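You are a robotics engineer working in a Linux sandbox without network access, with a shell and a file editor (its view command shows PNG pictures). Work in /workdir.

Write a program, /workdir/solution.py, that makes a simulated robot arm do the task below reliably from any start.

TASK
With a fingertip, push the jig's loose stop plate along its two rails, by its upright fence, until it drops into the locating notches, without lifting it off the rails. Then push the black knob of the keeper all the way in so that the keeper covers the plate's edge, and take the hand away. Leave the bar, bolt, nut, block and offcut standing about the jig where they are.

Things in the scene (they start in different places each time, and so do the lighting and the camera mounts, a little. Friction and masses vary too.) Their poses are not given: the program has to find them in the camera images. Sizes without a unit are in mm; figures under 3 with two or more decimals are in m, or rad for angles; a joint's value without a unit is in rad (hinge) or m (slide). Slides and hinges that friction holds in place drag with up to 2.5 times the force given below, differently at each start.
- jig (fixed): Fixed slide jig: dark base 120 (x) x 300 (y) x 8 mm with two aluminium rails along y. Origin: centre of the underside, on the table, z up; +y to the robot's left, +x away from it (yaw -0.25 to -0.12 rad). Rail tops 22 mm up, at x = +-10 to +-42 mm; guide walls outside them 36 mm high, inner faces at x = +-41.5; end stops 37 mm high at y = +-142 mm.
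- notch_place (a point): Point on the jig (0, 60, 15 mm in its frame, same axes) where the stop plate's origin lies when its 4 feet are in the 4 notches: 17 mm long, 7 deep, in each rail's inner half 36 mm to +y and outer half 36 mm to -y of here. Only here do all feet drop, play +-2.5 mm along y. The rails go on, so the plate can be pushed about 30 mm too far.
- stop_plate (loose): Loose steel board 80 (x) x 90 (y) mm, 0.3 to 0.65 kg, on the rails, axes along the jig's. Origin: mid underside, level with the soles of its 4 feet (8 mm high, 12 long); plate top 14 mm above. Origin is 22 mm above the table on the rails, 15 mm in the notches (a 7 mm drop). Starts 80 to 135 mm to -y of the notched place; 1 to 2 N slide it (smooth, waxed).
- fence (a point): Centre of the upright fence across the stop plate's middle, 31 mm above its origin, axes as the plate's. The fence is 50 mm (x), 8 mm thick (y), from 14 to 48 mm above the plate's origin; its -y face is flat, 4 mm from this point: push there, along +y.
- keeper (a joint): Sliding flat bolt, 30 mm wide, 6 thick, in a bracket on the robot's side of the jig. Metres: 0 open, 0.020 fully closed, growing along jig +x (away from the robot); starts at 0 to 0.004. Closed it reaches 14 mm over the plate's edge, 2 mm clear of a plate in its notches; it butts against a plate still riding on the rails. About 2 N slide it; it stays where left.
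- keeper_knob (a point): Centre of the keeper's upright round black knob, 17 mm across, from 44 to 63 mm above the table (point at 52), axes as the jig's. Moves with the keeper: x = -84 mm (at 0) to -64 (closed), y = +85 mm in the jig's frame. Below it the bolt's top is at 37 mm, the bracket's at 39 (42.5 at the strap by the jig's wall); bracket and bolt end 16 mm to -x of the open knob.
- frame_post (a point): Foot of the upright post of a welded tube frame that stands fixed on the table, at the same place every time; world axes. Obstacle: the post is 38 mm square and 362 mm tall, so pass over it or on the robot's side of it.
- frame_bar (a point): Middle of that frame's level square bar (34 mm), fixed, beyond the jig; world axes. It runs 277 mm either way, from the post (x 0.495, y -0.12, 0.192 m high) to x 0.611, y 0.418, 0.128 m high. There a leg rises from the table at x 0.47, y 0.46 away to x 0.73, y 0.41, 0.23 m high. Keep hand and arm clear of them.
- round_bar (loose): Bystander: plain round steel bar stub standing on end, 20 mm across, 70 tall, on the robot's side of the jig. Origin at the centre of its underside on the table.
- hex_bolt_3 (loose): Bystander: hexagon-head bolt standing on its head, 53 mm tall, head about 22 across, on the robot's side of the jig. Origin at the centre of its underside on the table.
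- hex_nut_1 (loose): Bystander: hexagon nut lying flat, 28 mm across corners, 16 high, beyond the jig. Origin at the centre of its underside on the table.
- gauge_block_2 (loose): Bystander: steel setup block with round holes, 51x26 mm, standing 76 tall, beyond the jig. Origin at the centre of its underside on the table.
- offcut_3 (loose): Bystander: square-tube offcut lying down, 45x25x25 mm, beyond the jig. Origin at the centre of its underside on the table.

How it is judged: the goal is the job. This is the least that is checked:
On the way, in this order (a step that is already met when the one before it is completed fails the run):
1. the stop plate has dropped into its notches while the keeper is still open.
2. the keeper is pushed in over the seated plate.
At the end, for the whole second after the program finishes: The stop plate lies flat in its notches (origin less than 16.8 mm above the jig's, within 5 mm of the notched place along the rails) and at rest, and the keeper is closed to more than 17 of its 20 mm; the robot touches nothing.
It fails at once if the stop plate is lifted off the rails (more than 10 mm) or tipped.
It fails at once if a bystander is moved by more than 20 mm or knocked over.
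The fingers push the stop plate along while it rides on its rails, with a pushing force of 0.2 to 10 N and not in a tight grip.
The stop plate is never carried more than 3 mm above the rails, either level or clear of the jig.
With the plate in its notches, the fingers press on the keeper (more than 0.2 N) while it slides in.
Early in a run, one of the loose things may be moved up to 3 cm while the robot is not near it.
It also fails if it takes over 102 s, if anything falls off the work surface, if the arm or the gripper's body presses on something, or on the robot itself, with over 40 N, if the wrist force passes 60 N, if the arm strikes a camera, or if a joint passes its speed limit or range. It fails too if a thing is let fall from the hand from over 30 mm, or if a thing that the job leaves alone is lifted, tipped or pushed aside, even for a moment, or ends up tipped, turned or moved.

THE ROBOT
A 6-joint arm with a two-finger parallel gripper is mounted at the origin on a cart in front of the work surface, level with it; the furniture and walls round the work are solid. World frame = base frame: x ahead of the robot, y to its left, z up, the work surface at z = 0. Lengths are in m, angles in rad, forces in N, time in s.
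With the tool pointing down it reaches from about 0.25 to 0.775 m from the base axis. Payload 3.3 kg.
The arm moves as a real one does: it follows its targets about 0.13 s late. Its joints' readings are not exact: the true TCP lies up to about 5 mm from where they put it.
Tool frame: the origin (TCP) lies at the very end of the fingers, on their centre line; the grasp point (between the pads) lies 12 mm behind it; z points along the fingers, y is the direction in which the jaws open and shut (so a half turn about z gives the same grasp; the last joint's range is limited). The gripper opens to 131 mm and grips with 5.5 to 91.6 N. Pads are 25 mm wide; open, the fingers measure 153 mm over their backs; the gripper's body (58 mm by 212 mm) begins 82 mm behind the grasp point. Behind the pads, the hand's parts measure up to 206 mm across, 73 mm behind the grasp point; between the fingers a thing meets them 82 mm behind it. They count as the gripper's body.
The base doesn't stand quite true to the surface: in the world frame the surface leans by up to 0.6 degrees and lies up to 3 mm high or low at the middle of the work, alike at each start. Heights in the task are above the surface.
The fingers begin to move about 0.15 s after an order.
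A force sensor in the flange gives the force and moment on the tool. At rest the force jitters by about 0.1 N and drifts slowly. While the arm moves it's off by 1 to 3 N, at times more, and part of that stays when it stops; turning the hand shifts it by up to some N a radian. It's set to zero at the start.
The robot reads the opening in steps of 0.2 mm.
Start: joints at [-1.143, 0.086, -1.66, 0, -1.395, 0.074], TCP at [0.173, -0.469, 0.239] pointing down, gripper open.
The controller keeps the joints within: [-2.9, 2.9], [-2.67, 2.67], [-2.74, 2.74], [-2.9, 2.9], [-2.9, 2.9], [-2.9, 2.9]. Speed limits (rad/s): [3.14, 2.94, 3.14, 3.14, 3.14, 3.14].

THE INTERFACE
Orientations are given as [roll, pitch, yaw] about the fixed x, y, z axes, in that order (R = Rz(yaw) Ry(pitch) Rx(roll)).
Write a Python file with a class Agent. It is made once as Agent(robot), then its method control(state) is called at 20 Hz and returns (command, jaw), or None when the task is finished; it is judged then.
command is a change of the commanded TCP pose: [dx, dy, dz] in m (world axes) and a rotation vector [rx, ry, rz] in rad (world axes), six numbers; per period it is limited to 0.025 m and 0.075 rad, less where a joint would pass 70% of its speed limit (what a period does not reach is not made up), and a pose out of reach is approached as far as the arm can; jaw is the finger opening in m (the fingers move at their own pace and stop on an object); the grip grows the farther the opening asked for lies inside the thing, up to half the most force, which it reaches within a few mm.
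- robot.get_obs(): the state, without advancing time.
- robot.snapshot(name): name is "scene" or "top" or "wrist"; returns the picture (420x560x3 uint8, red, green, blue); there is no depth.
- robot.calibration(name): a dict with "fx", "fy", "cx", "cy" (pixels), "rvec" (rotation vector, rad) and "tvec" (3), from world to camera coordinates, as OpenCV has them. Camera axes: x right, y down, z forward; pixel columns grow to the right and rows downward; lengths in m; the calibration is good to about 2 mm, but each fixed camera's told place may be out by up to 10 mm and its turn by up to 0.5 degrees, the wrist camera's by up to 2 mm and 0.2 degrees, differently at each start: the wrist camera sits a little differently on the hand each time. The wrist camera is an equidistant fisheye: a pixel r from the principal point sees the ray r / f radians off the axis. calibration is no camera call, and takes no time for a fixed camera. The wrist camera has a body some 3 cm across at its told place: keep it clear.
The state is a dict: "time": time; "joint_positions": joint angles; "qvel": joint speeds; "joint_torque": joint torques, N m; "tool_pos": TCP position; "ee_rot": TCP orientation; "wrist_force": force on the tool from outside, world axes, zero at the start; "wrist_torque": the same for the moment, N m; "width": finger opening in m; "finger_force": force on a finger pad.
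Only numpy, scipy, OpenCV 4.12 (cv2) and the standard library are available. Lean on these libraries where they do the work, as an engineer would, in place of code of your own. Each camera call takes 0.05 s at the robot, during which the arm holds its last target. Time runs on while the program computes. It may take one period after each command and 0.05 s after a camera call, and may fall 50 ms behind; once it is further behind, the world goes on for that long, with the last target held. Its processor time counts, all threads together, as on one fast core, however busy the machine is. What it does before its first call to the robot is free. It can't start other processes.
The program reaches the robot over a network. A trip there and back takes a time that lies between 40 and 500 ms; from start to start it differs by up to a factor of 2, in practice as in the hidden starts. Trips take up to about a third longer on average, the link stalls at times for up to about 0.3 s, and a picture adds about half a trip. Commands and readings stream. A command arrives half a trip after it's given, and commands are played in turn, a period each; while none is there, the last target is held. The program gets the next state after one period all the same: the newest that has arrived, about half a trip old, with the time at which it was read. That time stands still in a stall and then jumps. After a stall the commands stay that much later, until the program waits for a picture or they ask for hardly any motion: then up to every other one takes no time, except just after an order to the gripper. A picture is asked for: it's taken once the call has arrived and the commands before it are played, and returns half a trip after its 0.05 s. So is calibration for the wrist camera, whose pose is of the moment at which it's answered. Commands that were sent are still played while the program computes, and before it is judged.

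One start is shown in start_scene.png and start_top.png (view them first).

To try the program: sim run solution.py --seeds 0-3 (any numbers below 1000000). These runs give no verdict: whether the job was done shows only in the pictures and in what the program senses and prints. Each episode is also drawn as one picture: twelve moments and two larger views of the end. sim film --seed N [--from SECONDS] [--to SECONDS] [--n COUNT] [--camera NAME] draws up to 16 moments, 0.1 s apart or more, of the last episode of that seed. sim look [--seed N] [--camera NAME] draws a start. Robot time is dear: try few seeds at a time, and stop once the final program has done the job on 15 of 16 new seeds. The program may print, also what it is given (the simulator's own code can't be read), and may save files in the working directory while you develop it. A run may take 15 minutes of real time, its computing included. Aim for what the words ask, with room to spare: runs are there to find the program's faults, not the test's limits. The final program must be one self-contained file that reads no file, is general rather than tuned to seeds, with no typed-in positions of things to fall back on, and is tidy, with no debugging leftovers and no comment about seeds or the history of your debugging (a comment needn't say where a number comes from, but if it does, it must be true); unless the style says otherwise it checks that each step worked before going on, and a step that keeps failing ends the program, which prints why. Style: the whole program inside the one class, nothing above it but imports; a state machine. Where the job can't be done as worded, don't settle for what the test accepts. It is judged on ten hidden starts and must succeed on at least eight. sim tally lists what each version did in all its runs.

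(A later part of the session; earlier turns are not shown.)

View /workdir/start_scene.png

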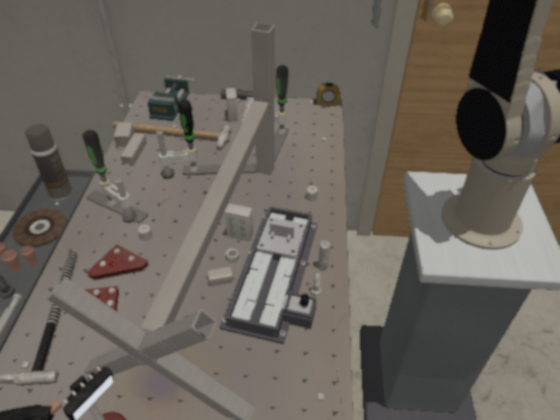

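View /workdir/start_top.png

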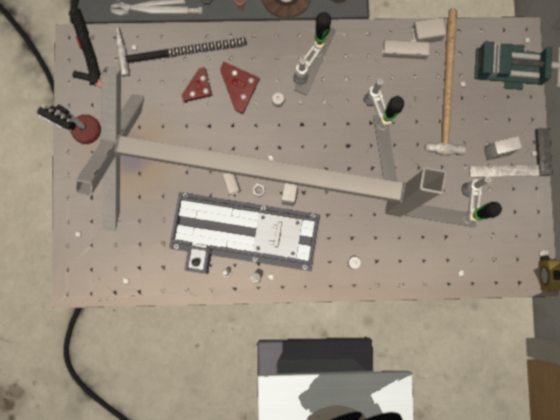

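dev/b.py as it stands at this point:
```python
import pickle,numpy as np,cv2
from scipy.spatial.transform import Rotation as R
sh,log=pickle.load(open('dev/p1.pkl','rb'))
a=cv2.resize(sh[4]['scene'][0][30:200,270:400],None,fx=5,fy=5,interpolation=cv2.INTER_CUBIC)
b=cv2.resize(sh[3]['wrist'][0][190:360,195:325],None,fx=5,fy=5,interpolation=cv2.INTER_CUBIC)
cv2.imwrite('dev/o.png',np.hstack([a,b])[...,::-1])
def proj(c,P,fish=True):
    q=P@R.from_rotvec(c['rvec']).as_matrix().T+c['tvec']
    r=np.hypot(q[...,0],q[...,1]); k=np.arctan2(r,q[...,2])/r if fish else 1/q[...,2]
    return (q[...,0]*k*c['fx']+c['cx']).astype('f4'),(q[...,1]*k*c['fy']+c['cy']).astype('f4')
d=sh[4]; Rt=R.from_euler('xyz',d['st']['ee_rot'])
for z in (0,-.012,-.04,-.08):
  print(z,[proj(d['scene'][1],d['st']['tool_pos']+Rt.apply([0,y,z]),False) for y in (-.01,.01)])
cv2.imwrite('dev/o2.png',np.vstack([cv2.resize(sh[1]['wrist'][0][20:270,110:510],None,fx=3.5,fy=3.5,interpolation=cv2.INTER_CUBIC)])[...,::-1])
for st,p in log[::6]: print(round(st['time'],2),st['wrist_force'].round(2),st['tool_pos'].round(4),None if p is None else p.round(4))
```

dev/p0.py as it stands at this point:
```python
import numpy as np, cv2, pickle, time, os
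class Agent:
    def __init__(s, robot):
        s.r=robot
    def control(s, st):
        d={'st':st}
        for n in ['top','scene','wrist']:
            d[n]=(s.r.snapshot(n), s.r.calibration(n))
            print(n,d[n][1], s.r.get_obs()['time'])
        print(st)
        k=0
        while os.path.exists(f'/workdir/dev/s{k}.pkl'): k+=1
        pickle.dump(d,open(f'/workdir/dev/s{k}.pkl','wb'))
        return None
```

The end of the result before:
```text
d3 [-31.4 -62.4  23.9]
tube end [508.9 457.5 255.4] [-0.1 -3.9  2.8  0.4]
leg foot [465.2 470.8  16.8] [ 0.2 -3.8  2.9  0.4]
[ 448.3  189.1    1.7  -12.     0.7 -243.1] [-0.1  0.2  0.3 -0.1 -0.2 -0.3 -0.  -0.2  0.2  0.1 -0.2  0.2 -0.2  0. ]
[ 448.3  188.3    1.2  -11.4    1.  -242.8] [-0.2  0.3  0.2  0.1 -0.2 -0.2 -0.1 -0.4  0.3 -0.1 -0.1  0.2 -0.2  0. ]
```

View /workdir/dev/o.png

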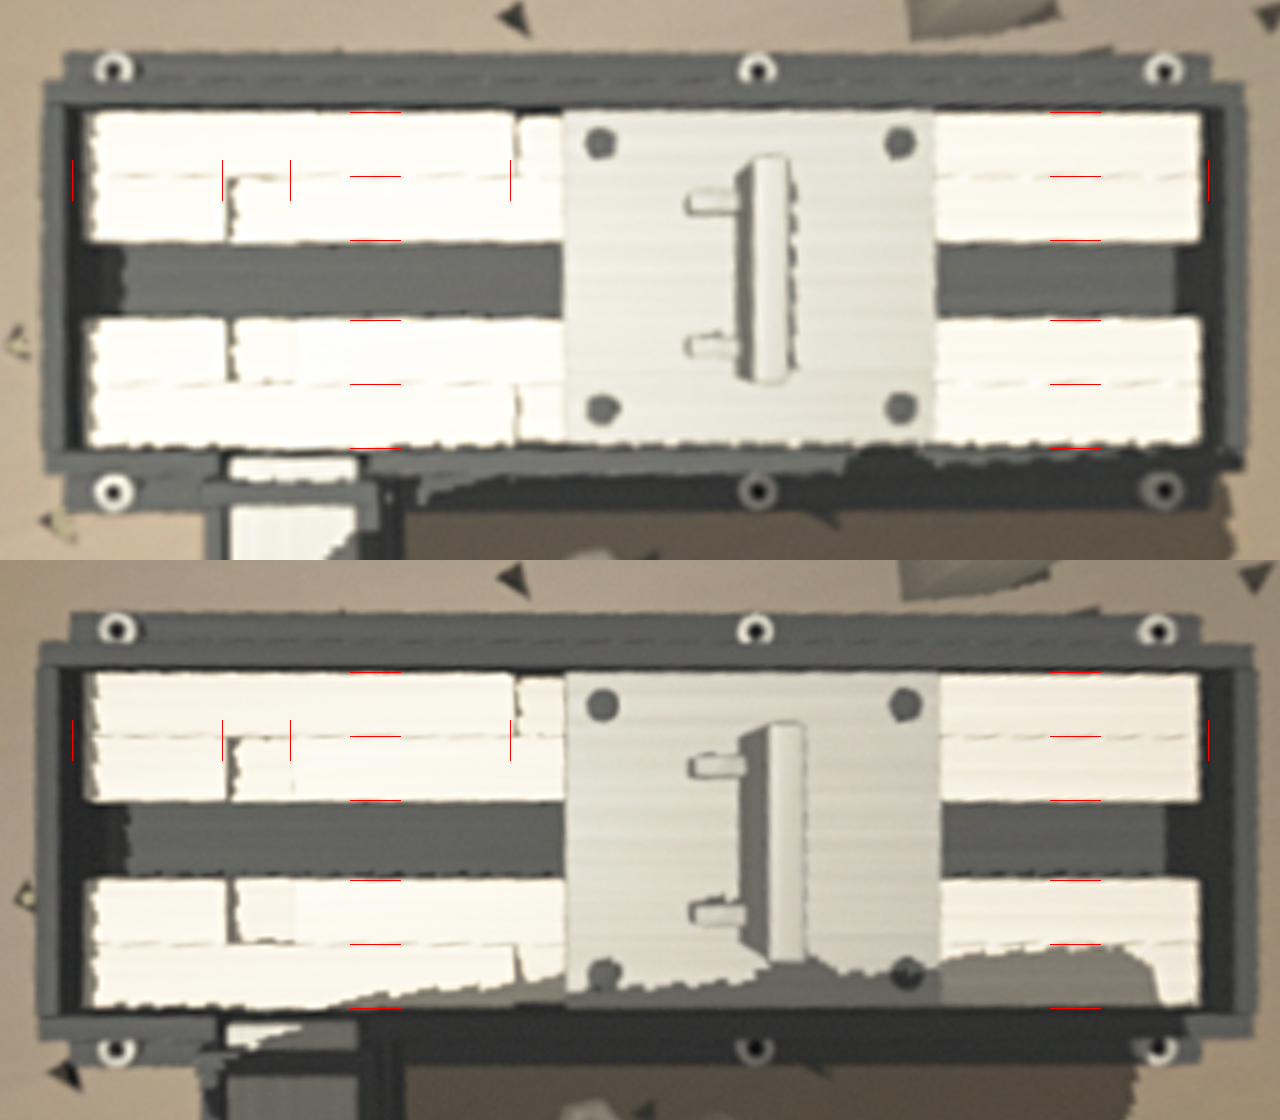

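```bash
cd /workdir; cat > solution.py <<'E'
from collections import Counter, deque

import cv2
import numpy as np
from scipy.optimize import least_squares
from scipy.spatial.transform import Rotation


class Agent:
    """Pushes the stop plate into its notches, then closes the keeper.

    A state machine. Each state runs with the arm at rest: it looks, checks the
    step before it, queues the next motion and returns the next state.

    The top camera finds the jig roughly. From then on the wrist camera measures
    plate and knob against the jig's screws in the same picture, so that errors
    of the arm and of the camera's mount cancel. Pushes stop short, measure what
    is left and then cover only that, as the link is too slow to stop on force.

    Lengths are in m and in the jig's frame unless a name says otherwise.
    """

    # The jig, the plate and the keeper.
    JIG_YAWS = np.linspace(-0.27, -0.10, 9)
    RAIL_TOP = 0.022
    NOTCH_Y, NOTCH_Z, NOTCH_PLAY = 0.060, 0.015, 0.0025
    FENCE_FACE = 0.004
    KNOB_X, KNOB_Y, KNOB_RADIUS = -0.084, 0.085, 0.0085
    KNOB_BOTTOM, KNOB_TOP = 0.044, 0.063
    KEEPER_TRAVEL = 0.020
    # Screw heads on the base and on the plate (plate's frame), measured in wrist pictures.
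    BASE_SCREWS = np.array([(x, y, 0.012) for x in (0.054, -0.054) for y in (0.135, -0.030, -0.135)])
    PLATE_SCREWS = np.array([(x, y, 0.014) for x in (0.032, -0.032) for y in (0.036, -0.036)])

    # The hand. Its long side stays along the rails, clear of the frame's bar.
    JAW = 0.002
    TIP_HALF_THICKNESS, TIP_HALF_WIDTH = 0.010, 0.0125
    LEAN = np.radians(10)
    VIEW_POINT = (-0.075, 0.020, 0.130)
    HOVER_Z, PUSH_Z = 0.095, 0.050
    STAND_OFF = 0.012
    WORLD_VIA_POINT = (0.31, -0.075, 0.25)  # on the robot's side of the frame's post

    # Motion and its limits.
    PERIOD = 0.05
    TRAVEL_SPEED, NEAR_SPEED, PUSH_SPEED, CREEP_SPEED = 0.30, 0.06, 0.03, 0.006
    TURN_SPEED = 0.9
    REST_PERIODS, REST_TIMEOUT_PERIODS = 10, 80
    PLATE_FORCE_LIMIT, KEEPER_FORCE_LIMIT = 8.0, 25.0
    KEEPER_STOP_FORCE = 8.0
    TIME_LIMIT = 95.0
    MAX_VISITS = {"find_jig": 3, "survey": 3, "aim_at_fence": 5, "seat_plate": 8,
                  "check_plate": 4, "aim_at_knob": 4, "close_keeper": 8, "check_job": 4}

    PIXEL = 0.0005  # of the rectified close views

    def __init__(self, robot):
        self.robot = robot
        self.state = "find_jig"
        self.visits = Counter()
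        self.trouble = ""
        self.commands = deque()
        self.rested = self.REST_PERIODS
        self.obs = robot.get_obs()
        self.target_pos = np.array(self.obs["tool_pos"], float)
        self.target_rot = Rotation.from_euler("xyz", self.obs["ee_rot"])
        self.force_zero = None
        self.force_limit = None
        self.jig = None  # (rotation, origin) in the world

    # ---------------------------------------------------------------- machine

    def control(self, state):
        self.obs = state
        if self.force_limit and np.linalg.norm(self.contact_force()) > self.force_limit:
            self.state = self.give_up(f"met more than {self.force_limit:.0f} N before {self.state}")
        if not self.commands and self.arm_at_rest():
            if self.state == "end":
                return None
            self.state = self.run_state()
        if not self.commands:
            self.rested += 1
            return np.zeros(6), self.JAW
        command = self.commands.popleft()
        self.target_pos = self.target_pos + command[:3]
        self.target_rot = Rotation.from_rotvec(command[3:]) * self.target_rot
        self.rested = 0
        return command, self.JAW

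    def run_state(self):
        self.visits[self.state] += 1
        if self.visits[self.state] > self.MAX_VISITS[self.state]:
            return self.give_up(f"{self.state} keeps failing: {self.trouble}")
        if self.obs["time"] > self.TIME_LIMIT:
            return self.give_up(f"out of time at {self.state}")
        if np.linalg.norm(self.obs["tool_pos"] - self.target_pos) > 0.005:
            return self.give_up(f"the arm did not reach its place for {self.state}")
        return getattr(self, self.state)()

    def again(self, trouble):
        self.trouble = trouble
        return self.state

    def give_up(self, reason):
        print(f"Stopped, job not done: {reason}")
        self.commands.clear()
        if self.force_limit:
            self.withdraw()
        return "end"

    # ----------------------------------------------------------------- states

    def find_jig(self):
        """Find the jig from above and bring the wrist camera over it."""
        self.jig = self.match_jig(self.take_view("top"), (0.5, 0.1), (0.35, 0.60), 0.0025)
        if self.jig is None:
            return self.again("no jig in the top view")
        end_pos, end_rot = self.in_world(self.VIEW_POINT, self.hand_rotation())
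        turn = (end_rot * self.target_rot.inv()).as_rotvec()
        self.move(self.WORLD_VIA_POINT, Rotation.from_rotvec(0.7 * turn) * self.target_rot, self.TRAVEL_SPEED)
        self.move(end_pos, end_rot, self.TRAVEL_SPEED)
        return "survey"

    def survey(self):
        """Fix the jig's pose with the wrist camera and go above the fence."""
        view = self.take_view("wrist")
        rough = self.match_jig(view, self.jig[1][:2], (0.14, 0.21), 0.0015)
        jig = rough and self.fit_jig(view, rough, rough=True)
        plate = jig and self.measure_plate(view, jig)
        if plate is None:
            self.shift((0.0, -0.015, 0.015), self.NEAR_SPEED)
            return self.again("jig or plate not recognised from above")
        self.jig = jig
        self.hover_behind_fence(plate)
        return "aim_at_fence"

    def aim_at_fence(self):
        """Measure the plate afresh, lower the fingertip and push most of the way."""
        plate, _ = self.look()
        if plate is None:
            self.shift((0.0, 0.0, 0.010), self.NEAR_SPEED)
            return self.again("plate not recognised")
        tip_y = self.tip_y_for(plate[1])
        if abs(self.tip()[1] - (tip_y - self.STAND_OFF)) > 0.003:
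            self.hover_behind_fence(plate)
            return self.again("the plate is not where it was last seen")
        self.guard(self.PLATE_FORCE_LIMIT)
        self.go((plate[0], tip_y - self.STAND_OFF, self.PUSH_Z), self.NEAR_SPEED)
        self.go((plate[0], self.tip_y_for(self.NOTCH_Y - 0.010), self.PUSH_Z), self.PUSH_SPEED)
        return "seat_plate"

    def seat_plate(self):
        """With the fingertip on the fence, push by what is left until the plate drops."""
        plate, _ = self.look()
        if plate is None:
            return self.again("plate not recognised beside the fingers")
        if self.is_seated(plate):
            self.withdraw()
            self.go(self.VIEW_POINT, self.TRAVEL_SPEED / 2, self.hand_rotation())
            return "check_plate"
        left = self.NOTCH_Y - plate[1]
        if left < -self.NOTCH_PLAY:
            return self.give_up("the plate has passed the notches without dropping")
        self.shift((0.0, max(left, 0.001), 0.0), self.CREEP_SPEED)
        return self.again("the plate does not drop")

    def check_plate(self):
        """Confirm, hand off, that the plate is seated, and go above the knob."""
        plate, keeper = self.look()
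        if plate is None or keeper is None:
            self.shift((0.0, 0.015, 0.010), self.NEAR_SPEED)
            return self.again("plate or knob not recognised")
        if not self.is_seated(plate):
            if plate[1] > self.NOTCH_Y + self.NOTCH_PLAY:
                return self.give_up("the plate has passed the notches without dropping")
            self.trouble = "the plate is not seated"
            self.hover_behind_fence(plate)
            return "aim_at_fence"
        self.hover_behind_knob(keeper)
        return "aim_at_knob"

    def aim_at_knob(self):
        """Lower the fingertip behind the knob and push most of the way."""
        self.guard(self.KEEPER_FORCE_LIMIT)
        self.go((self.tip()[0], self.KNOB_Y, self.PUSH_Z), self.NEAR_SPEED)
        self.go((self.tip_x_for(self.KEEPER_TRAVEL - 0.006), self.KNOB_Y, self.PUSH_Z), self.PUSH_SPEED / 2)
        return "close_keeper"

    def close_keeper(self):
        """Push the knob by what is left, until the keeper is felt to be at its stop."""
        _, keeper = self.look()
        if keeper is None:
            return self.again("knob not recognised beside the fingers")
        left = self.KEEPER_TRAVEL - keeper
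        if -self.contact_force()[0] > self.KEEPER_STOP_FORCE:
            if left > 0.003:
                return self.give_up(f"the keeper is blocked at {keeper * 1e3:.1f} mm")
            self.withdraw()
            self.go(self.VIEW_POINT, self.TRAVEL_SPEED / 2, self.hand_rotation())
            return "check_job"
        self.shift((max(left, 0.0005), 0.0, 0.0), self.CREEP_SPEED)
        return self.again("the keeper does not reach its stop")

    def check_job(self):
        """With the hand away, confirm that the plate is seated and the keeper closed."""
        plate, keeper = self.look()
        if plate is None or keeper is None:
            self.shift((0.0, 0.015, 0.010), self.NEAR_SPEED)
            return self.again("plate or knob not recognised")
        if not self.is_seated(plate):
            return self.give_up("the plate has left its notches")
        if keeper < self.KEEPER_TRAVEL - 0.002:
            self.trouble = "the keeper is not closed"
            self.hover_behind_knob(keeper)
            return "aim_at_knob"
        print(f"Done: plate at y = {plate[1] * 1e3:.1f} mm, z = {plate[2] * 1e3:.1f} mm; "
              f"keeper at {keeper * 1e3:.1f} mm")
        return "end"

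    def is_seated(self, plate):
        return (plate[2] < (self.NOTCH_Z + self.RAIL_TOP) / 2
                and abs(plate[1] - self.NOTCH_Y) < self.NOTCH_PLAY + 0.0015)

    # ----------------------------------------------------------------- motion

    def hand_rotation(self, lean_to_y=0.0, lean_to_x=0.0):
        """Hand pointing down, its fingertips leading towards +y and +x by these angles."""
        return Rotation.from_euler("xy", (np.pi + lean_to_y, -lean_to_x))

    def tip_y_for(self, plate_y):
        return plate_y - self.FENCE_FACE - self.TIP_HALF_THICKNESS

    def tip_x_for(self, keeper):
        return self.KNOB_X + keeper - self.KNOB_RADIUS - self.TIP_HALF_WIDTH

    def hover_behind_fence(self, plate):
        self.go((plate[0], self.tip_y_for(plate[1]) - self.STAND_OFF, self.HOVER_Z),
                self.TRAVEL_SPEED / 2, self.hand_rotation(self.LEAN, self.LEAN))

    def hover_behind_knob(self, keeper):
        self.go((self.tip_x_for(keeper) - self.STAND_OFF, self.KNOB_Y, self.HOVER_Z),
                self.TRAVEL_SPEED / 2, self.hand_rotation(lean_to_x=self.LEAN))

    def withdraw(self):
        """Back the fingertip off what it pushes, then rise."""
        self.force_limit = None
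        back = (-0.008, 0.0, 0.0) if self.tip()[0] < self.KNOB_X / 2 else (0.0, -0.008, 0.0)
        self.shift(back, self.PUSH_SPEED)
        self.shift((0.0, 0.0, self.HOVER_Z - self.PUSH_Z), 2 * self.NEAR_SPEED)

    def planned_pose(self):
        """The tool's world pose once the queued commands are played."""
        pos, rot = self.target_pos, self.target_rot
        if self.commands:
            steps = np.array(self.commands)
            pos = pos + steps[:, :3].sum(axis=0)
            for turn in Rotation.from_rotvec(steps[:, 3:]):
                rot = turn * rot
        return pos, rot

    def tip(self):
        return self.jig[0].inv().apply(self.planned_pose()[0] - self.jig[1])

    def in_world(self, point, rotation):
        return self.jig[0].apply(point) + self.jig[1], self.jig[0] * rotation

    def go(self, point, speed, rotation=None):
        rotation = self.jig[0].inv() * self.planned_pose()[1] if rotation is None else rotation
        self.move(*self.in_world(point, rotation), speed)

    def shift(self, offset, speed):
        self.go(self.tip() + offset, speed)

    def move(self, world_pos, world_rot, speed):
        """Queue a straight move that starts and ends smoothly and peaks at this speed."""
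        pos, rot = self.planned_pose()
        change = np.r_[world_pos - pos, (world_rot * rot.inv()).as_rotvec()]
        duration = 1.5 * max(np.linalg.norm(change[:3]) / speed, np.linalg.norm(change[3:]) / self.TURN_SPEED)
        phase = np.linspace(0.0, 1.0, max(int(duration / self.PERIOD), 4) + 2)
        self.commands.extend(np.outer(np.diff(phase ** 2 * (3 - 2 * phase)), change))

    def arm_at_rest(self):
        arrived = (np.linalg.norm(self.obs["tool_pos"] - self.target_pos) < 0.003
                   and np.abs(self.obs["qvel"]).max() < 0.01)
        return self.rested >= (self.REST_PERIODS if arrived else self.REST_TIMEOUT_PERIODS)

    def guard(self, limit):
        """Zero the force here and give up if it passes the limit before the next withdrawal."""
        self.force_zero = np.array(self.obs["wrist_force"], float)
        self.force_limit = limit

    def contact_force(self):
        return self.jig[0].inv().apply(self.obs["wrist_force"] - self.force_zero)

    # ----------------------------------------------------------------- vision

    def take_view(self, camera):
        grey = cv2.cvtColor(self.robot.snapshot(camera), cv2.COLOR_RGB2GRAY).astype(np.float32)
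        view = dict(self.robot.calibration(camera), grey=grey, fisheye=camera == "wrist")
        view["rotation"] = Rotation.from_rotvec(view["rvec"])
        self.obs = self.robot.get_obs()
        return view

    def look(self):
        """The plate's origin and the keeper's travel; None for what is not recognised."""
        view = self.take_view("wrist")
        jig = self.fit_jig(view, self.jig, rough=False)
        if jig is None:
            return None, None
        return self.measure_plate(view, jig), self.measure_keeper(view, jig)

    @staticmethod
    def project(view, frame, points):
        """Pixels of points given in a frame (rotation, origin)."""
        points = np.asarray(points, float)
        seen = (points @ (view["rotation"] * frame[0]).as_matrix().T
                + view["rotation"].apply(frame[1]) + view["tvec"])
        if view["fisheye"]:
            radius = np.hypot(seen[..., :1], seen[..., 1:2]) + 1e-12
            scale = np.arctan2(radius, seen[..., 2:]) / radius
        else:
            scale = 1.0 / seen[..., 2:]
        return seen[..., :2] * scale * (view["fx"], view["fy"]) + (view["cx"], view["cy"])

    @staticmethod
    def grid(half_size, pixel):
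        """x and y of a picture about the origin; rows run along x, columns along y."""
        rows, columns = (round(half / pixel) for half in half_size)
        return np.mgrid[-rows:rows + 1, -columns:columns + 1] * pixel

    def rectify(self, view, frame, centre, half_size, pixel):
        """The level patch about a point as seen from straight above, in log brightness."""
        x, y = self.grid(half_size, pixel)
        pixels = self.project(view, frame, np.dstack((x, y, np.zeros_like(x))) + centre)
        patch = cv2.remap(view["grey"], pixels.astype(np.float32), None, cv2.INTER_LINEAR)
        return np.log(patch + 8.0)

    @staticmethod
    def best_match(patch, template, pixel):
        """Correlation of the best match and its (x, y, 0) offset from the patch's centre."""
        scores = cv2.matchTemplate(patch, template.astype(np.float32), cv2.TM_CCOEFF_NORMED)
        peak = np.array(np.unravel_index(scores.argmax(), scores.shape), float)
        crown = np.maximum(scores - 0.9 * scores.max(), 0.0)
        crown[np.hypot(*(np.indices(scores.shape) - peak[:, None, None])) > 3] = 0.0
        moments = cv2.moments(crown)
        if moments["m00"] > 0:
            peak = np.array((moments["m01"], moments["m10"])) / moments["m00"]
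        return scores.max(), np.r_[(peak - (np.array(scores.shape) - 1) / 2) * pixel, 0.0]

    def disc(self, radius, half_size):
        """A template: 1 inside the radius, 0 outside, with a soft edge."""
        distance = np.hypot(*self.grid((half_size, half_size), self.PIXEL))
        return np.clip(0.5 + (radius - distance) / 0.0015, 0.0, 1.0).astype(np.float32)

    def match_jig(self, view, world_xy, half_size, pixel):
        """Rough pose of the jig, from its two bright rails on the dark base."""
        x, y = np.abs(self.grid((0.058, 0.152), pixel))
        rails = (x > 0.010) & (x < 0.042) & (y < 0.140)
        centre = np.r_[world_xy, self.RAIL_TOP]
        matches = []
        for yaw in self.JIG_YAWS:
            rotation = Rotation.from_euler("z", yaw)
            patch = self.rectify(view, (rotation, centre), (0, 0, 0), half_size, pixel)
            score, offset = self.best_match(patch, rails, pixel)
            matches.append((score, rotation, np.r_[world_xy, 0.0] + rotation.apply(offset)))
        score, rotation, origin = max(matches, key=lambda match: match[0])
        return (rotation, origin) if score > 0.45 else None

    def fit_jig(self, view, guess, rough):
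        """Pose of the jig from the base's screws, held near the guess where they leave it free."""
        reach = 0.010 if rough else 0.005
        head = self.disc(0.005, 0.006) - self.disc(0.002, 0.006)
        socket = -self.disc(0.002, 0.003)
        points, pixels = [], []
        for screw in self.BASE_SCREWS:
            patch = self.rectify(view, guess, screw, (0.006 + reach,) * 2, self.PIXEL)
            head_score, offset = self.best_match(patch, head, self.PIXEL)
            patch = self.rectify(view, guess, screw + offset, (0.005, 0.005), self.PIXEL)
            socket_score, fine = self.best_match(patch, socket, self.PIXEL)
            if head_score > 0.4 and socket_score > 0.6:
                points.append(screw)
                pixels.append(self.project(view, guess, screw + offset + fine))

        def pose(change):
            return guess[0] * Rotation.from_rotvec(change[3:]), guess[1] + change[:3]

        spread = (0.01, 0.01, 0.01, 0.01, 0.01, 0.05) if rough else (0.002,) * 3 + (0.003,) * 3
        change = self.fit(lambda change, points: self.project(view, pose(change), points),
                          points, pixels, spread, 4 if rough else 2)
        return None if change is None else pose(change)

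    @staticmethod
    def fit(predict, points, pixels, spread, least):
        """Small changes, of about this spread, that put the points on their pixels.

        Points that do not fit are dropped; None if fewer than `least` remain.
        """
        points, pixels = np.array(points), np.array(pixels)
        while len(points) >= least:
            result = least_squares(
                lambda change: np.r_[(predict(change, points) - pixels).ravel() / 0.3, change / spread],
                np.zeros(len(spread)), x_scale=spread, loss="soft_l1", f_scale=2.0)
            misses = np.linalg.norm(predict(result.x, points) - pixels, axis=1)
            if misses.max() < 1.5:
                return result.x
            points, pixels = (np.delete(array, misses.argmax(), axis=0) for array in (points, pixels))
        return None

    def measure_plate(self, view, jig):
        """The plate's origin, from its four dark screws; their spacing gives the height."""
        centre = np.array((0.0, 0.0, (self.RAIL_TOP + self.NOTCH_Z) / 2))
        strip = self.rectify(view, jig, centre + (0, 0, self.PLATE_SCREWS[0, 2]), (0.046, 0.150), self.PIXEL)
        # The black hat keeps small dark spots and removes the edges of shadows.
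        spots = cv2.morphologyEx(strip, cv2.MORPH_BLACKHAT, cv2.getStructuringElement(cv2.MORPH_ELLIPSE, (23, 23)))
        spot = self.disc(0.004, 0.006)
        scores = cv2.dilate(cv2.matchTemplate(spots, spot, cv2.TM_CCOEFF_NORMED), np.ones((13, 7)))
        middle = np.array(scores.shape) // 2
        steps = np.round(self.PLATE_SCREWS[:, :2] / self.PIXEL).astype(int)
        places = np.arange(-200, 201)
        place = places[sum(scores[middle[0] + row, middle[1] + column + places] for row, column in steps).argmax()]
        centre[1] = place * self.PIXEL
        points, pixels = [], []
        for screw, step in zip(self.PLATE_SCREWS, steps):
            row, column = np.array(spots.shape) // 2 + step + (0, place)
            score, offset = self.best_match(spots[row - 22:row + 23, column - 22:column + 23], spot, self.PIXEL)
            if score > 0.6:
                points.append(screw)
                pixels.append(self.project(view, jig, centre + screw + offset))

        def predict(change, points):
            return self.project(view, jig, Rotation.from_euler("z", change[3]).apply(points) + centre + change[:3])

        change = self.fit(predict, points, pixels, (0.002, 0.01, 0.01, 0.03), 3)
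        return None if change is None else centre + change[:3]

    def measure_keeper(self, view, jig):
        """The keeper's travel, from the outline of its black knob."""
        centre = np.array((self.KNOB_X + self.KEEPER_TRAVEL / 2, self.KNOB_Y, (self.KNOB_BOTTOM + self.KNOB_TOP) / 2))
        patch = self.rectify(view, jig, centre, (0.030, 0.021), self.PIXEL)
        black = np.percentile(patch, 4)
        blackness = -np.clip(patch, black, black + 0.6)
        # Seen at a slant, the knob's levels are discs shifted along the line of sight.
        sight = centre - jig[0].inv().apply(-view["rotation"].inv().apply(view["tvec"]) - jig[1])
        x, y = self.grid((0.016, 0.016), self.PIXEL)
        outline = np.zeros(x.shape, bool)
        for height in np.linspace(self.KNOB_BOTTOM, self.KNOB_TOP, 9) - centre[2]:
            scale = sight[2] / (sight[2] + height)
            shift = sight[:2] * (scale - 1)
            outline |= np.hypot(x - shift[0], y - shift[1]) < self.KNOB_RADIUS * scale
        score, offset = self.best_match(blackness, outline, self.PIXEL)
        return self.KEEPER_TRAVEL / 2 + offset[0] if score > 0.6 else None
E
cat > dev/wrap.py <<'E'

import pickle as _pk, os as _os, time as _t
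_Base=Agent
class Agent(_Base):
    def __init__(s,r):
        super().__init__(r); s.views=[]; s.log=[]
    def take_view(s,c):
        v=super().take_view(c); s.views.append((s.state,{k:(x.astype('u1') if k=='grey' else x) for k,x in v.items()},s.jig,s.obs)); return v
    def look(s):
        p,k=super().look()
        print(f"{s.obs['time']:.1f} {s.state} plate",None if p is None else (p*1e3).round(1),'keeper',k and round(k*1e3,1),'tip',(s.tip()*1e3).round(1),'F',s.contact_force().round(1) if s.force_limit else '')
        return p,k
    def control(s,st):
        o=super().control(st)
        s.log.append((st['time'],s.state,s.contact_force() if s.force_limit else None,st['tool_pos'],s.target_pos))
        if o is None:
            print('jig',(s.jig[1]*1e3).round(1),s.jig[0].as_euler('xyz').round(4))
            for n in ('seat_plate','close_keeper'):
                f=np.array([l[2] for l in s.log if l[1]==n and l[2] is not None])
                if len(f): print(n,'min',f.min(0).round(1),'max',f.max(0).round(1))
            _pk.dump((s.views,s.log,s.jig),open(f'/workdir/dev/runs/{_t.time_ns()}.pkl','wb'))
        return o
E
mkdir -p dev/runs
cat > dev/t0.py <<'E'
import sys,pickle,time,numpy as np,cv2
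sys.path.insert(0,'.')
from solution import *
np.set_printoptions(precision=2,suppress=True)
class Rb:
    def __init__(s,d): s.d=d
    def get_obs(s): return s.d['st']
    def snapshot(s,n): return s.d[n][0]
    def calibration(s,n): return s.d[n][1]
sh,_=pickle.load(open('dev/p1.pkl','rb'))
for d in [pickle.load(open(f'dev/s{k}.pkl','rb')) for k in range(4)]+[pickle.load(open('dev/s1.pkl','rb'))]:
    a=Agent(Rb(d)); t=time.time(); print(a.find_jig(),a.jig[1]*1e3,a.jig[0].as_euler('xyz'),time.time()-t)
a.robot=Rb(sh[0]); v=a.take_view('wrist');t=time.time(); r=a.match_jig(v,a.jig[1][:2],(.14,.21),.0015); print(r[1]*1e3,r[0].as_euler('xyz'))
a.jig=a.fit_jig(v,r,True); print(a.jig[1]*1e3,a.jig[0].as_euler('xyz')*1e3,time.time()-t)
for d in sh[:3]:
    a.robot=Rb(d); t=time.time(); p,k=a.look(); print(None if p is None else p*1e3,k,time.time()-t)
E
python3 dev/t0.py
```

```text
survey [440.62 268.05   0.  ] [ 0.    0.   -0.12] 0.23029065132141113
survey [449.42 189.11   0.  ] [ 0.    0.   -0.23] 0.22586822509765625
survey [437.38 175.4    0.  ] [ 0.    0.   -0.16] 0.14545893669128418
survey [456.36 186.26   0.  ] [ 0.    0.   -0.25] 0.1719527244567871
survey [449.42 189.11   0.  ] [ 0.    0.   -0.23] 0.16190600395202637
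[448.03 187.69   0.  ] [ 0.    0.   -0.25]
[448.17 188.53   2.23] [   1.16   -0.89 -242.4 ] 0.07061314582824707
[  0.51 -24.99  21.32] 0.00262693262351463 0.046887874603271484
[  0.37 -24.98  21.14] 0.002146254072516453 0.04597067832946777
[  0.28 -24.97  20.82] None 0.03197216987609863
```

```bash
cd /workdir; cat solution.py dev/wrap.py > dev/w.py; sim run dev/w.py --seeds 0
```

```text
seed 0: ran (45.54 s, 0.33 s of it while the program computed)
  peaks (forces smoothed over 0.04 s; joint_speed as a share of its limit): {'wrist_N': 12.28, 'joint_speed': 0.26}
  printed:
    9.3 aim_at_fence plate [  0.4 -25.   21.6] keeper None tip [  0.2 -50.8  95. ] F 
    16.6 seat_plate plate [ 0.6 47.6 20.3] keeper None tip [ 0.4 36.  50. ] F [-0.2 -1.4 -0.9]
    21.4 seat_plate plate [ 0.2 59.3 14.6] keeper None tip [ 0.4 48.4 50. ] F [ 0.5 -1.1  0.7]
    25.5 check_plate plate [-0.1 59.3 14.5] keeper 2.1 tip [-75.  20. 130.] F 
    32.6 close_keeper plate [ 0.6 59.3 13.7] keeper 12.6 tip [-91.  85.  50.] F [-3.2 -1.4  1.5]
    36.2 close_keeper plate [ 0.3 59.2 13.7] keeper 20.4 tip [-83.6  85.   50. ] F [-2.4 -1.4  0.8]
    38.1 close_keeper plate [ 0.3 59.2 13.8] keeper 20.5 tip [-83.1  85.   50. ] F [-7.5 -1.7  2. ]
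    40.0 close_keeper plate [ 0.3 59.2 13.7] keeper 20.5 tip [-82.6  85.   50. ] F [-11.8  -2.5   5.1]
    43.8 check_job plate [-0.1 59.3 14.8] keeper 19.0 tip [-75.  20. 130.] F 
    Done: plate at y = 59.3 mm, z = 14.8 mm; keeper at 19.0 mm
    jig [448.3 188.1   1.9] [ 1.000e-04 -1.800e-03 -2.422e-01]
    seat_plate min [-1.1 -2.7 -1.7] max [1.3 1.2 1.2]
    close_keeper min [-10.9  -2.1  -0.8] max [0.  0.3 3.9]
seed 0 drawn, picture: /workdir/pics/film_6_0.png
1 run
```

View /workdir/pics/film_6_0.png

```bash
cd /workdir; cat > dev/v.py <<'E'
import sys,pickle,glob,numpy as np,cv2
f=sorted(glob.glob('dev/runs/*.pkl'))[int(sys.argv[1])]
views,log,jig=pickle.load(open(f,'rb'))
ims=[cv2.putText(v[1]['grey'].copy(),v[0],(10,400),0,.8,255,2) for v in views[1:]]
ims=ims[:6]+ims[6:][-3:]
while len(ims)%3: ims.append(ims[0]*0)
cv2.imwrite('dev/o.png',np.vstack([np.hstack(ims[i:i+3]) for i in range(0,len(ims),3)]))
E
python3 dev/v.py -1
```

View /workdir/dev/o.png

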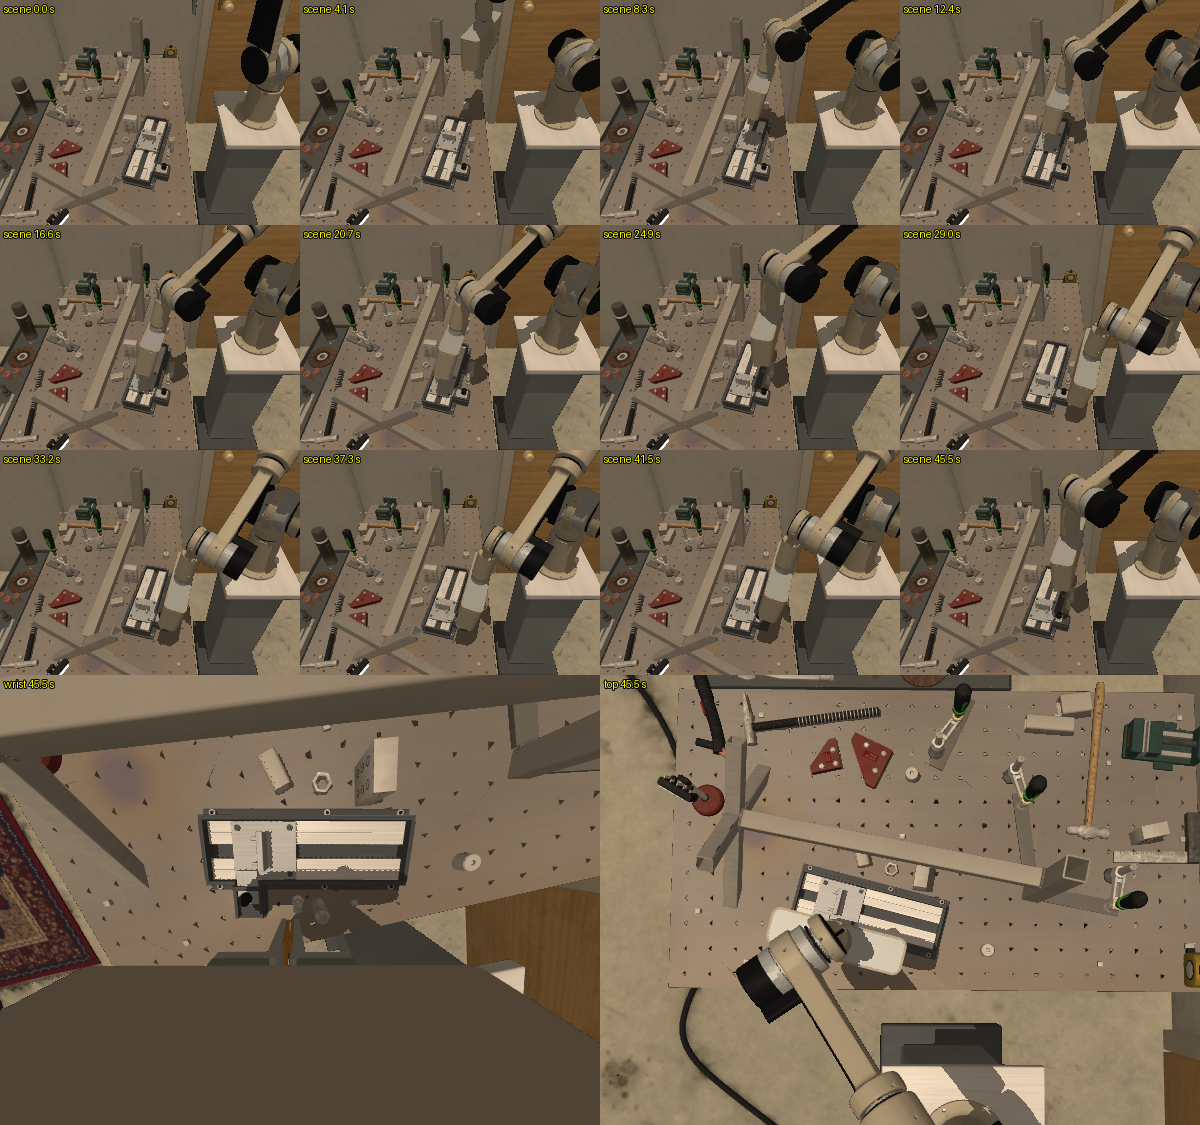

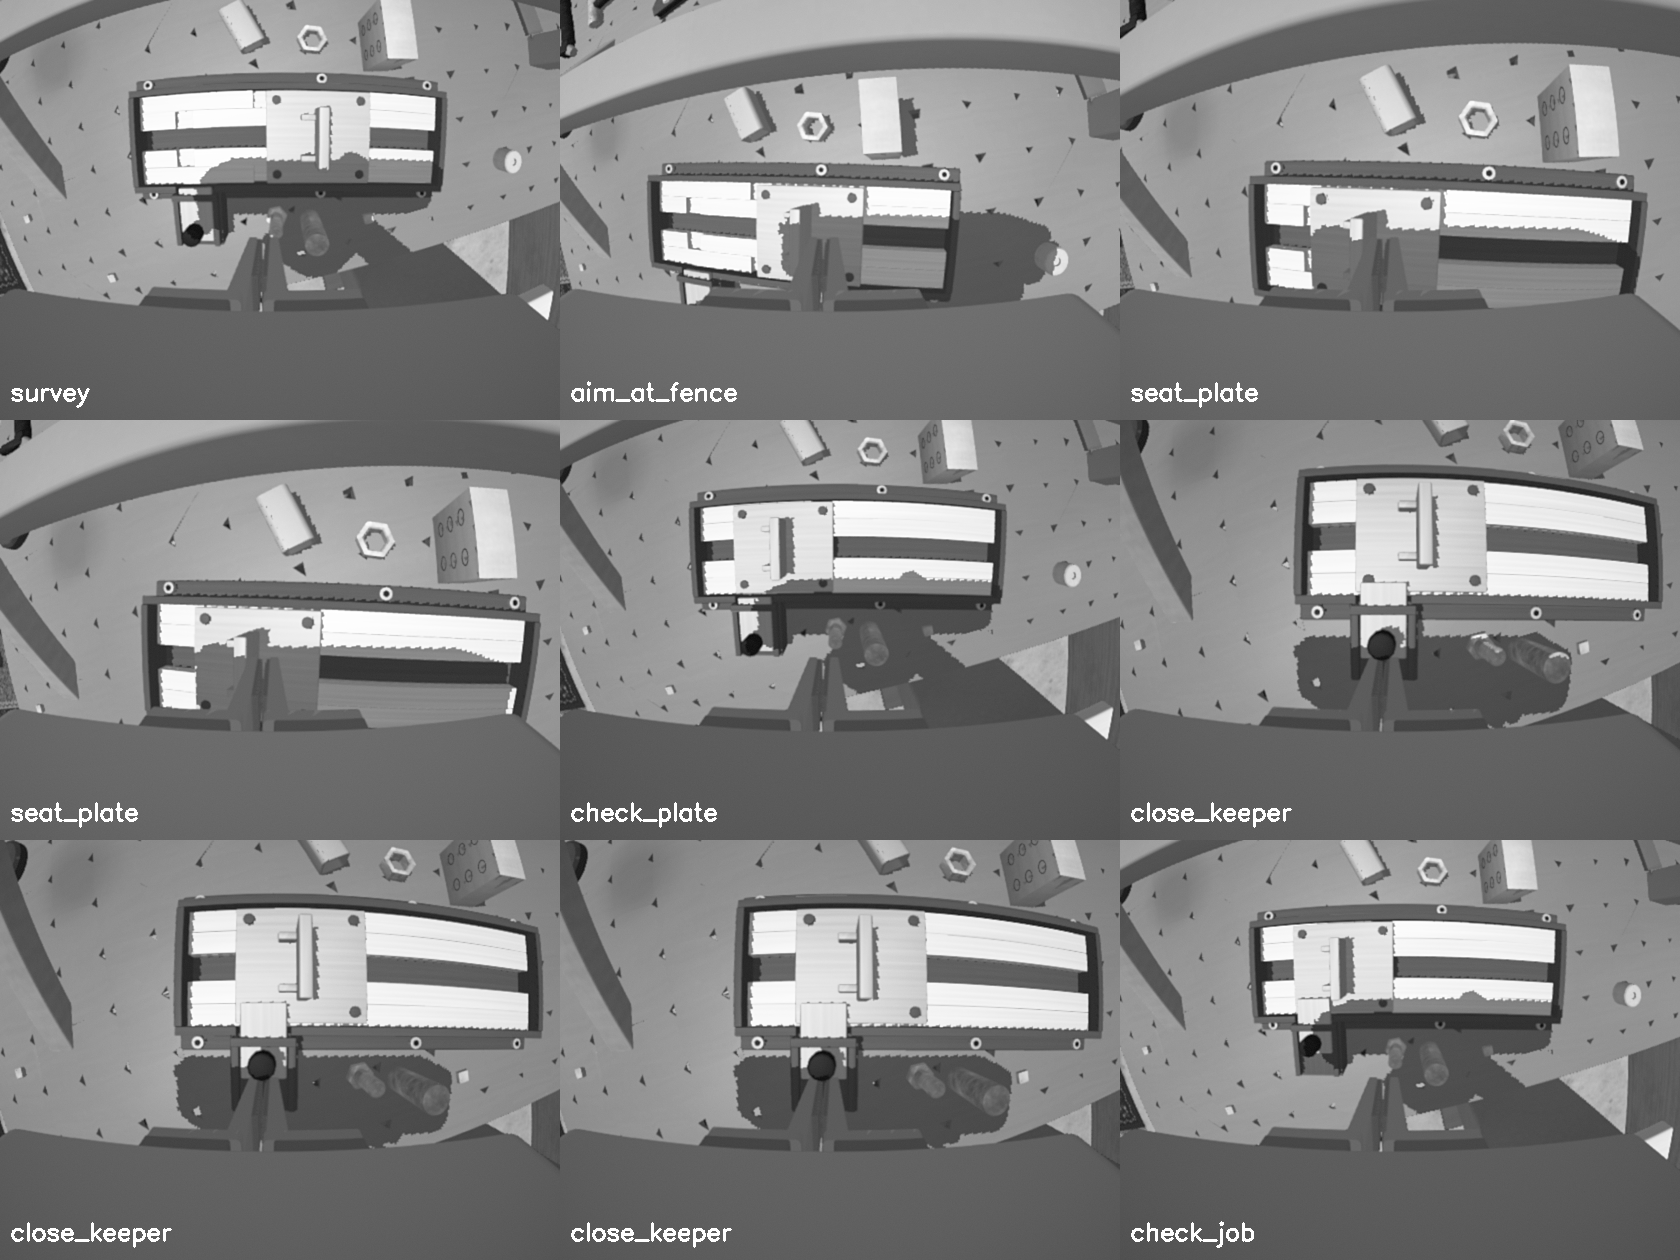

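```bash
cd /workdir; python3 - <<'E'
s=open('solution.py').read()
def rep(a,b):
    global s
    assert s.count(a)==1,a
    s=s.replace(a,b)
rep('''        if self.force_limit and np.linalg.norm(self.contact_force()) > self.force_limit:
            self.state = self.give_up(f"met more than {self.force_limit:.0f} N before {self.state}")
''','''        self.forces.append(state["wrist_force"])
        if self.force_limit and np.linalg.norm(self.contact_force()) > self.force_limit:
            self.commands.clear()
            self.state = self.start_over(f"the hand met more than {self.force_limit:.0f} N")
''')
rep('''        self.force_zero = None
''','''        self.forces = deque(maxlen=3)
        self.force_zero = None
''')
rep('''    def give_up(self, reason):
        print(f"Stopped, job not done: {reason}")
        self.commands.clear()
''','''    def start_over(self, trouble):
        """Take the hand off, to see from above how far the job has got."""
        print(f"Backing off: {trouble}")
        self.trouble = trouble
        self.withdraw()
        self.go_to_view_point()
        return "check_plate"

    def give_up(self, reason):
        print(f"Stopped, job not done: {reason}")
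''')
rep('''        plate, _ = self.look()
        if plate is None:
            return self.again("plate not recognised beside the fingers")
        if self.is_seated(plate):
            self.withdraw()
            self.go(self.VIEW_POINT, self.TRAVEL_SPEED / 2, self.hand_rotation())
            return "check_plate"
        left = self.NOTCH_Y - plate[1]
        if left < -self.NOTCH_PLAY:
            return self.give_up("the plate has passed the notches without dropping")
''','''        plate, _ = self.look(least_screws=2)  # the hand hides the plate's near side
        if plate is None or abs(self.tip_y_for(plate[1]) - self.tip()[1]) > 0.008:
            return self.start_over("plate not seen at the fingertip")
        if self.is_seated(plate):
            self.withdraw()
            self.go_to_view_point()
            return "check_plate"
        left = self.NOTCH_Y - plate[1]
        if left < -self.NOTCH_PLAY:
            return self.start_over("the plate has not dropped at the notches")
''')
rep('''        if keeper is None:
            return self.again("knob not recognised beside the fingers")
        left = self.KEEPER_TRAVEL - keeper
        if -self.contact_force()[0] > self.KEEPER_STOP_FORCE:
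            if left > 0.003:
                return self.give_up(f"the keeper is blocked at {keeper * 1e3:.1f} mm")
            self.withdraw()
            self.go(self.VIEW_POINT, self.TRAVEL_SPEED / 2, self.hand_rotation())
            return "check_job"
''','''        if keeper is None or abs(self.tip_x_for(keeper) - self.tip()[0]) > 0.008:
            return self.start_over("knob not seen at the fingertip")
        left = self.KEEPER_TRAVEL - keeper
        if left < 0.002 and -self.contact_force()[0] > self.KEEPER_STOP_FORCE:
            self.withdraw()
            return "check_job"
''')
rep('''            self.shift((0.0, 0.015, 0.010), self.NEAR_SPEED)
            return self.again("plate or knob not recognised")
        if not self.is_seated(plate):
            return self.give_up("the plate has left''','''            self.shift((0.0, -0.015, 0.015), self.NEAR_SPEED)
            return self.again("plate or knob not recognised")
        if not self.is_seated(plate):
            return self.give_up("the plate has left''')
rep('''"""With the hand away, confirm that the plate is seated and the keeper closed."""''','''"""Confirm, hand off, that the plate is seated and the keeper closed; take the hand away."""''')
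rep('''              f"keeper at {keeper * 1e3:.1f} mm")
''','''              f"keeper at {keeper * 1e3:.1f} mm")
        self.shift((0.0, 0.0, 0.100), self.TRAVEL_SPEED / 2)
''')
rep('''    def hover_behind_fence(''','''    def go_to_view_point(self):
        self.go(self.VIEW_POINT, self.TRAVEL_SPEED / 2, self.hand_rotation())

    def hover_behind_fence(''')
rep('''and give up if it passes the limit before the next withdrawal."""
        self.force_zero = np.array(self.obs["wrist_force"], float)''','''and watch it against the limit until the next withdrawal."""
        self.force_zero = np.median(self.forces, axis=0)''')
rep('apply(self.obs["wrist_force"] - self.force_zero)','apply(np.median(self.forces, axis=0) - self.force_zero)')
rep('''        self.obs = self.robot.get_obs()
        return view''','''        self.obs = self.robot.get_obs()
        self.forces.extend([self.obs["wrist_force"]] * self.forces.maxlen)
        return view''')
rep('def look(self):','def look(self, least_screws=3):')
rep('return self.measure_plate(view, jig), self','return self.measure_plate(view, jig, least_screws), self')
rep('def measure_plate(self, view, jig):','def measure_plate(self, view, jig, least_screws=3):')
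rep('(0.002, 0.01, 0.01, 0.03), 3)','(0.002, 0.01, 0.01, 0.03), least_screws)')
rep('"close_keeper": 8,','"close_keeper": 10,')
open('solution.py','w').write(s)
w=open('dev/wrap.py').read().replace('def look(s):','def look(s,**k):').replace('super().look()','super().look(**k)');open('dev/wrap.py','w').write(w)
E
cat solution.py dev/wrap.py > dev/w.py; sim run dev/w.py --seeds 1-4
```

```text
seed 1: ran (42.12 s, 0.22 s of it while the program computed)
  peaks (forces smoothed over 0.04 s; joint_speed as a share of its limit): {'wrist_N': 10.82, 'joint_speed': 0.26}
  printed:
    9.1 aim_at_fence plate [ -0.3 -51.8  21.3] keeper None tip [ -0.4 -77.8  95. ] F 
    17.3 seat_plate plate [-0.2 49.4 19.7] keeper None tip [-0.3 36.  50. ] F [-0.  -1.9  0.4]
    21.4 seat_plate plate [-0.2 59.8 13.8] keeper None tip [-0.3 46.6 50. ] F [ 0.8 -2.4 -0.7]
    24.7 check_plate plate [-0.5 59.6 14.8] keeper 0.5 tip [-75.  20. 130.] F 
    31.3 close_keeper plate [ 0.  59.5 13.8] keeper 12.1 tip [-91.  85.  50.] F [-2.4  0.2  1.2]
    34.7 close_keeper plate [-0.3 59.5 14.3] keeper 20.0 tip [-83.1  85.   50. ] F [-5.9 -1.6  3.7]
    36.3 close_keeper plate [-0.3 59.5 14.2] keeper 20.5 tip [-82.6  85.   50. ] F [-9.2 -2.7  6.6]
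    38.7 check_job plate [-0.4 59.5 14.5] keeper 19.2 tip [-90.6  85.   95. ] F 
    Done: plate at y = 59.5 mm, z = 14.5 mm; keeper at 19.2 mm
    jig [445.3 257.7   1.5] [-0.0039  0.0008 -0.1204]
    seat_plate min [-0.3 -2.7 -1.9] max [1.  0.5 0.6]
    close_keeper min [-7.9 -2.2 -0.4] max [0.4 1.3 5. ]
seed 2: ran (64.82 s, 0.18 s of it while the program computed)
  peaks (forces smoothed over 0.04 s; joint_speed as a share of its limit): {'wrist_N': 4.1, 'joint_speed': 0.26}
  printed:
    8.9 aim_at_fence plate [  0.3 -35.6  22.4] keeper None tip [  0.  -60.8  95. ] F 
    16.5 seat_plate plate [ 0.2 47.3 18.7] keeper None tip [ 0.3 36.  50. ] F [ 0.2 -0.4  0.1]
    21.2 seat_plate plate [ 0.5 59.4 13.6] keeper None tip [ 0.3 48.7 50. ] F [-0.1 -0.6 -0.8]
    25.0 check_plate plate [ 0.3 59.2 14.3] keeper 0.9 tip [-75.  20. 130.] F 
    31.9 close_keeper plate [ 0.7 59.2 13.7] keeper None tip [-91.  85.  50.] F [-3.8  0.4  1.7]
    Backing off: knob not seen at the fingertip
    35.6 check_plate plate [ 0.2 59.2 14.3] keeper 11.3 tip [-75.  20. 130.] F 
    41.5 close_keeper plate [ 0.7 59.2 13.7] keeper None tip [-91.  85.  50.] F [-3.9 -1.2 -0.2]
    Backing off: knob not seen at the fingertip
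    45.3 check_plate plate [ 0.3 59.2 14.3] keeper 11.4 tip [-75.  20. 130.] F 
    51.0 close_keeper plate [ 0.7 59.2 13.6] keeper None tip [-91.  85.  50.] F [-1.7  0.1  0.8]
    Backing off: knob not seen at the fingertip
    54.6 check_plate plate [ 0.3 59.2 14.3] keeper 11.4 tip [-75.  20. 130.] F 
    60.5 close_keeper plate [ 0.7 59.2 13.6] keeper None tip [-91.  85.  50.] F [-1.6 -0.7  0.7]
    Backing off: knob not seen at the fingertip
    Stopped, job not done: check_plate keeps failing: knob not seen at the fingertip
    jig [438.4 190.5   0.9] [-0.002  -0.0024 -0.2343]
    seat_plate min [-0.8 -1.6 -0.7] max [0.8 0.3 1. ]
    close_keeper min [-4.6 -0.9 -1.1] max [0.8 1.8 2.3]
seed 3: ran (61.08 s, 0.2 s of it while the program computed)
  peaks (forces smoothed over 0.04 s; joint_speed as a share of its limit): {'wrist_N': 2.86, 'joint_speed': 0.26}
  printed:
    8.3 aim_at_fence plate [ -0.3 -51.3  21.8] keeper None tip [ -0.6 -77.1  95. ] F 
    16.5 seat_plate plate [-0.3 47.6 20.7] keeper None tip [-0.3 36.  50. ] F [ 1.1 -1.2  0. ]
    21.0 seat_plate plate [-0.1 60.4 13.6] keeper None tip [-0.3 48.4 50. ] F [ 0.5 -1.   1.4]
    24.5 check_plate plate [-0.4 60.  14.8] keeper -0.0 tip [-75.  20. 130.] F 
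    31.1 close_keeper plate [-0.1 60.1 14.2] keeper None tip [-91.  85.  50.] F [-2.7 -0.7  1.1]
    Backing off: knob not seen at the fingertip
    34.5 check_plate plate [-0.1 60.2 13.6] keeper 12.6 tip [-75.  20. 130.] F 
    39.7 close_keeper plate [-0.1 60.1 14.4] keeper None tip [-91.  85.  50.] F [-2.4 -0.9  0.2]
    Backing off: knob not seen at the fingertip
    43.1 check_plate plate [-0.2 60.2 13.6] keeper 12.6 tip [-75.  20. 130.] F 
    48.3 close_keeper plate [-0.1 60.1 14.3] keeper None tip [-91.  85.  50.] F [-1.6 -0.6  0.1]
    Backing off: knob not seen at the fingertip
    51.6 check_plate plate [-0.2 60.2 13.7] keeper 12.6 tip [-75.  20. 130.] F 
    56.9 close_keeper plate [-0.1 60.1 14.4] keeper None tip [-91.  85.  50.] F [-1.5 -0.9  0.1]
    Backing off: knob not seen at the fingertip
    Stopped, job not done: check_plate keeps failing: knob not seen at the fingertip
    jig [435.9 184.9   2. ] [-0.0012 -0.0013 -0.1695]
    seat_plate min [-0.5 -2.1 -1. ] max [1.5 0.9 1.4]
    close_keeper min [-3.6 -1.1 -1.1] max [0.5 0.8 1.4]
seed 4: ran (53.93 s, 0.21 s of it while the program computed)
  peaks (forces smoothed over 0.04 s; joint_speed as a share of its limit): {'wrist_N': 12.59, 'joint_speed': 0.26}
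  printed:
    10.7 aim_at_fence plate [  0.3 -54.5  22.1] keeper None tip [  0.2 -80.3  95. ] F 
    19.6 seat_plate plate [-0.  46.8 21.8] keeper None tip [ 0.3 36.  50. ] F [ 0.8 -2.1 -0.2]
    24.9 seat_plate plate [ 0.4 60.4 14.6] keeper None tip [ 0.3 49.2 50. ] F [-0.1 -1.2 -0.4]
    29.3 check_plate plate [ 0.3 60.3 14.8] keeper 1.5 tip [-75.  20. 130.] F 
    36.9 close_keeper plate [ 0.7 60.4 13.8] keeper 14.0 tip [-91.  85.  50.] F [-3.8 -1.2  1.2]
    40.4 close_keeper plate [ 0.4 60.5 14.6] keeper 20.0 tip [-85.  85.  50.] F [-3.8 -1.1  0.9]
    42.4 close_keeper plate [ 0.4 60.5 14.5] keeper 20.4 tip [-84.5  85.   50. ] F [-5.6 -1.8  1.9]
    44.6 close_keeper plate [ 0.4 60.5 14.5] keeper 20.4 tip [-84.  85.  50.] F [-7.9 -2.9  3.8]
    46.9 close_keeper plate [ 0.4 60.5 14.6] keeper 20.5 tip [-83.5  85.   50. ] F [-10.9  -3.5   6.3]
    50.2 check_job plate [ 0.4 60.5 14.2] keeper 21.4 tip [-91.5  85.   95. ] F 
    Done: plate at y = 60.5 mm, z = 14.2 mm; keeper at 21.4 mm
    jig [ 4.571e+02  2.120e+02 -3.000e-01] [-0.0029  0.0007 -0.2328]
    seat_plate min [-1.  -2.4 -1.8] max [0.9 0.6 0.6]
    close_keeper min [-8.4 -2.9 -0. ] max [0.2 0.8 3.9]
seed 1 drawn, picture: /workdir/pics/film_10_1.png
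seed 2 drawn, picture: /workdir/pics/film_10_2.png
seed 3 drawn, picture: /workdir/pics/film_10_3.png
seed 4 drawn, picture: /workdir/pics/film_10_4.png
4 run
```

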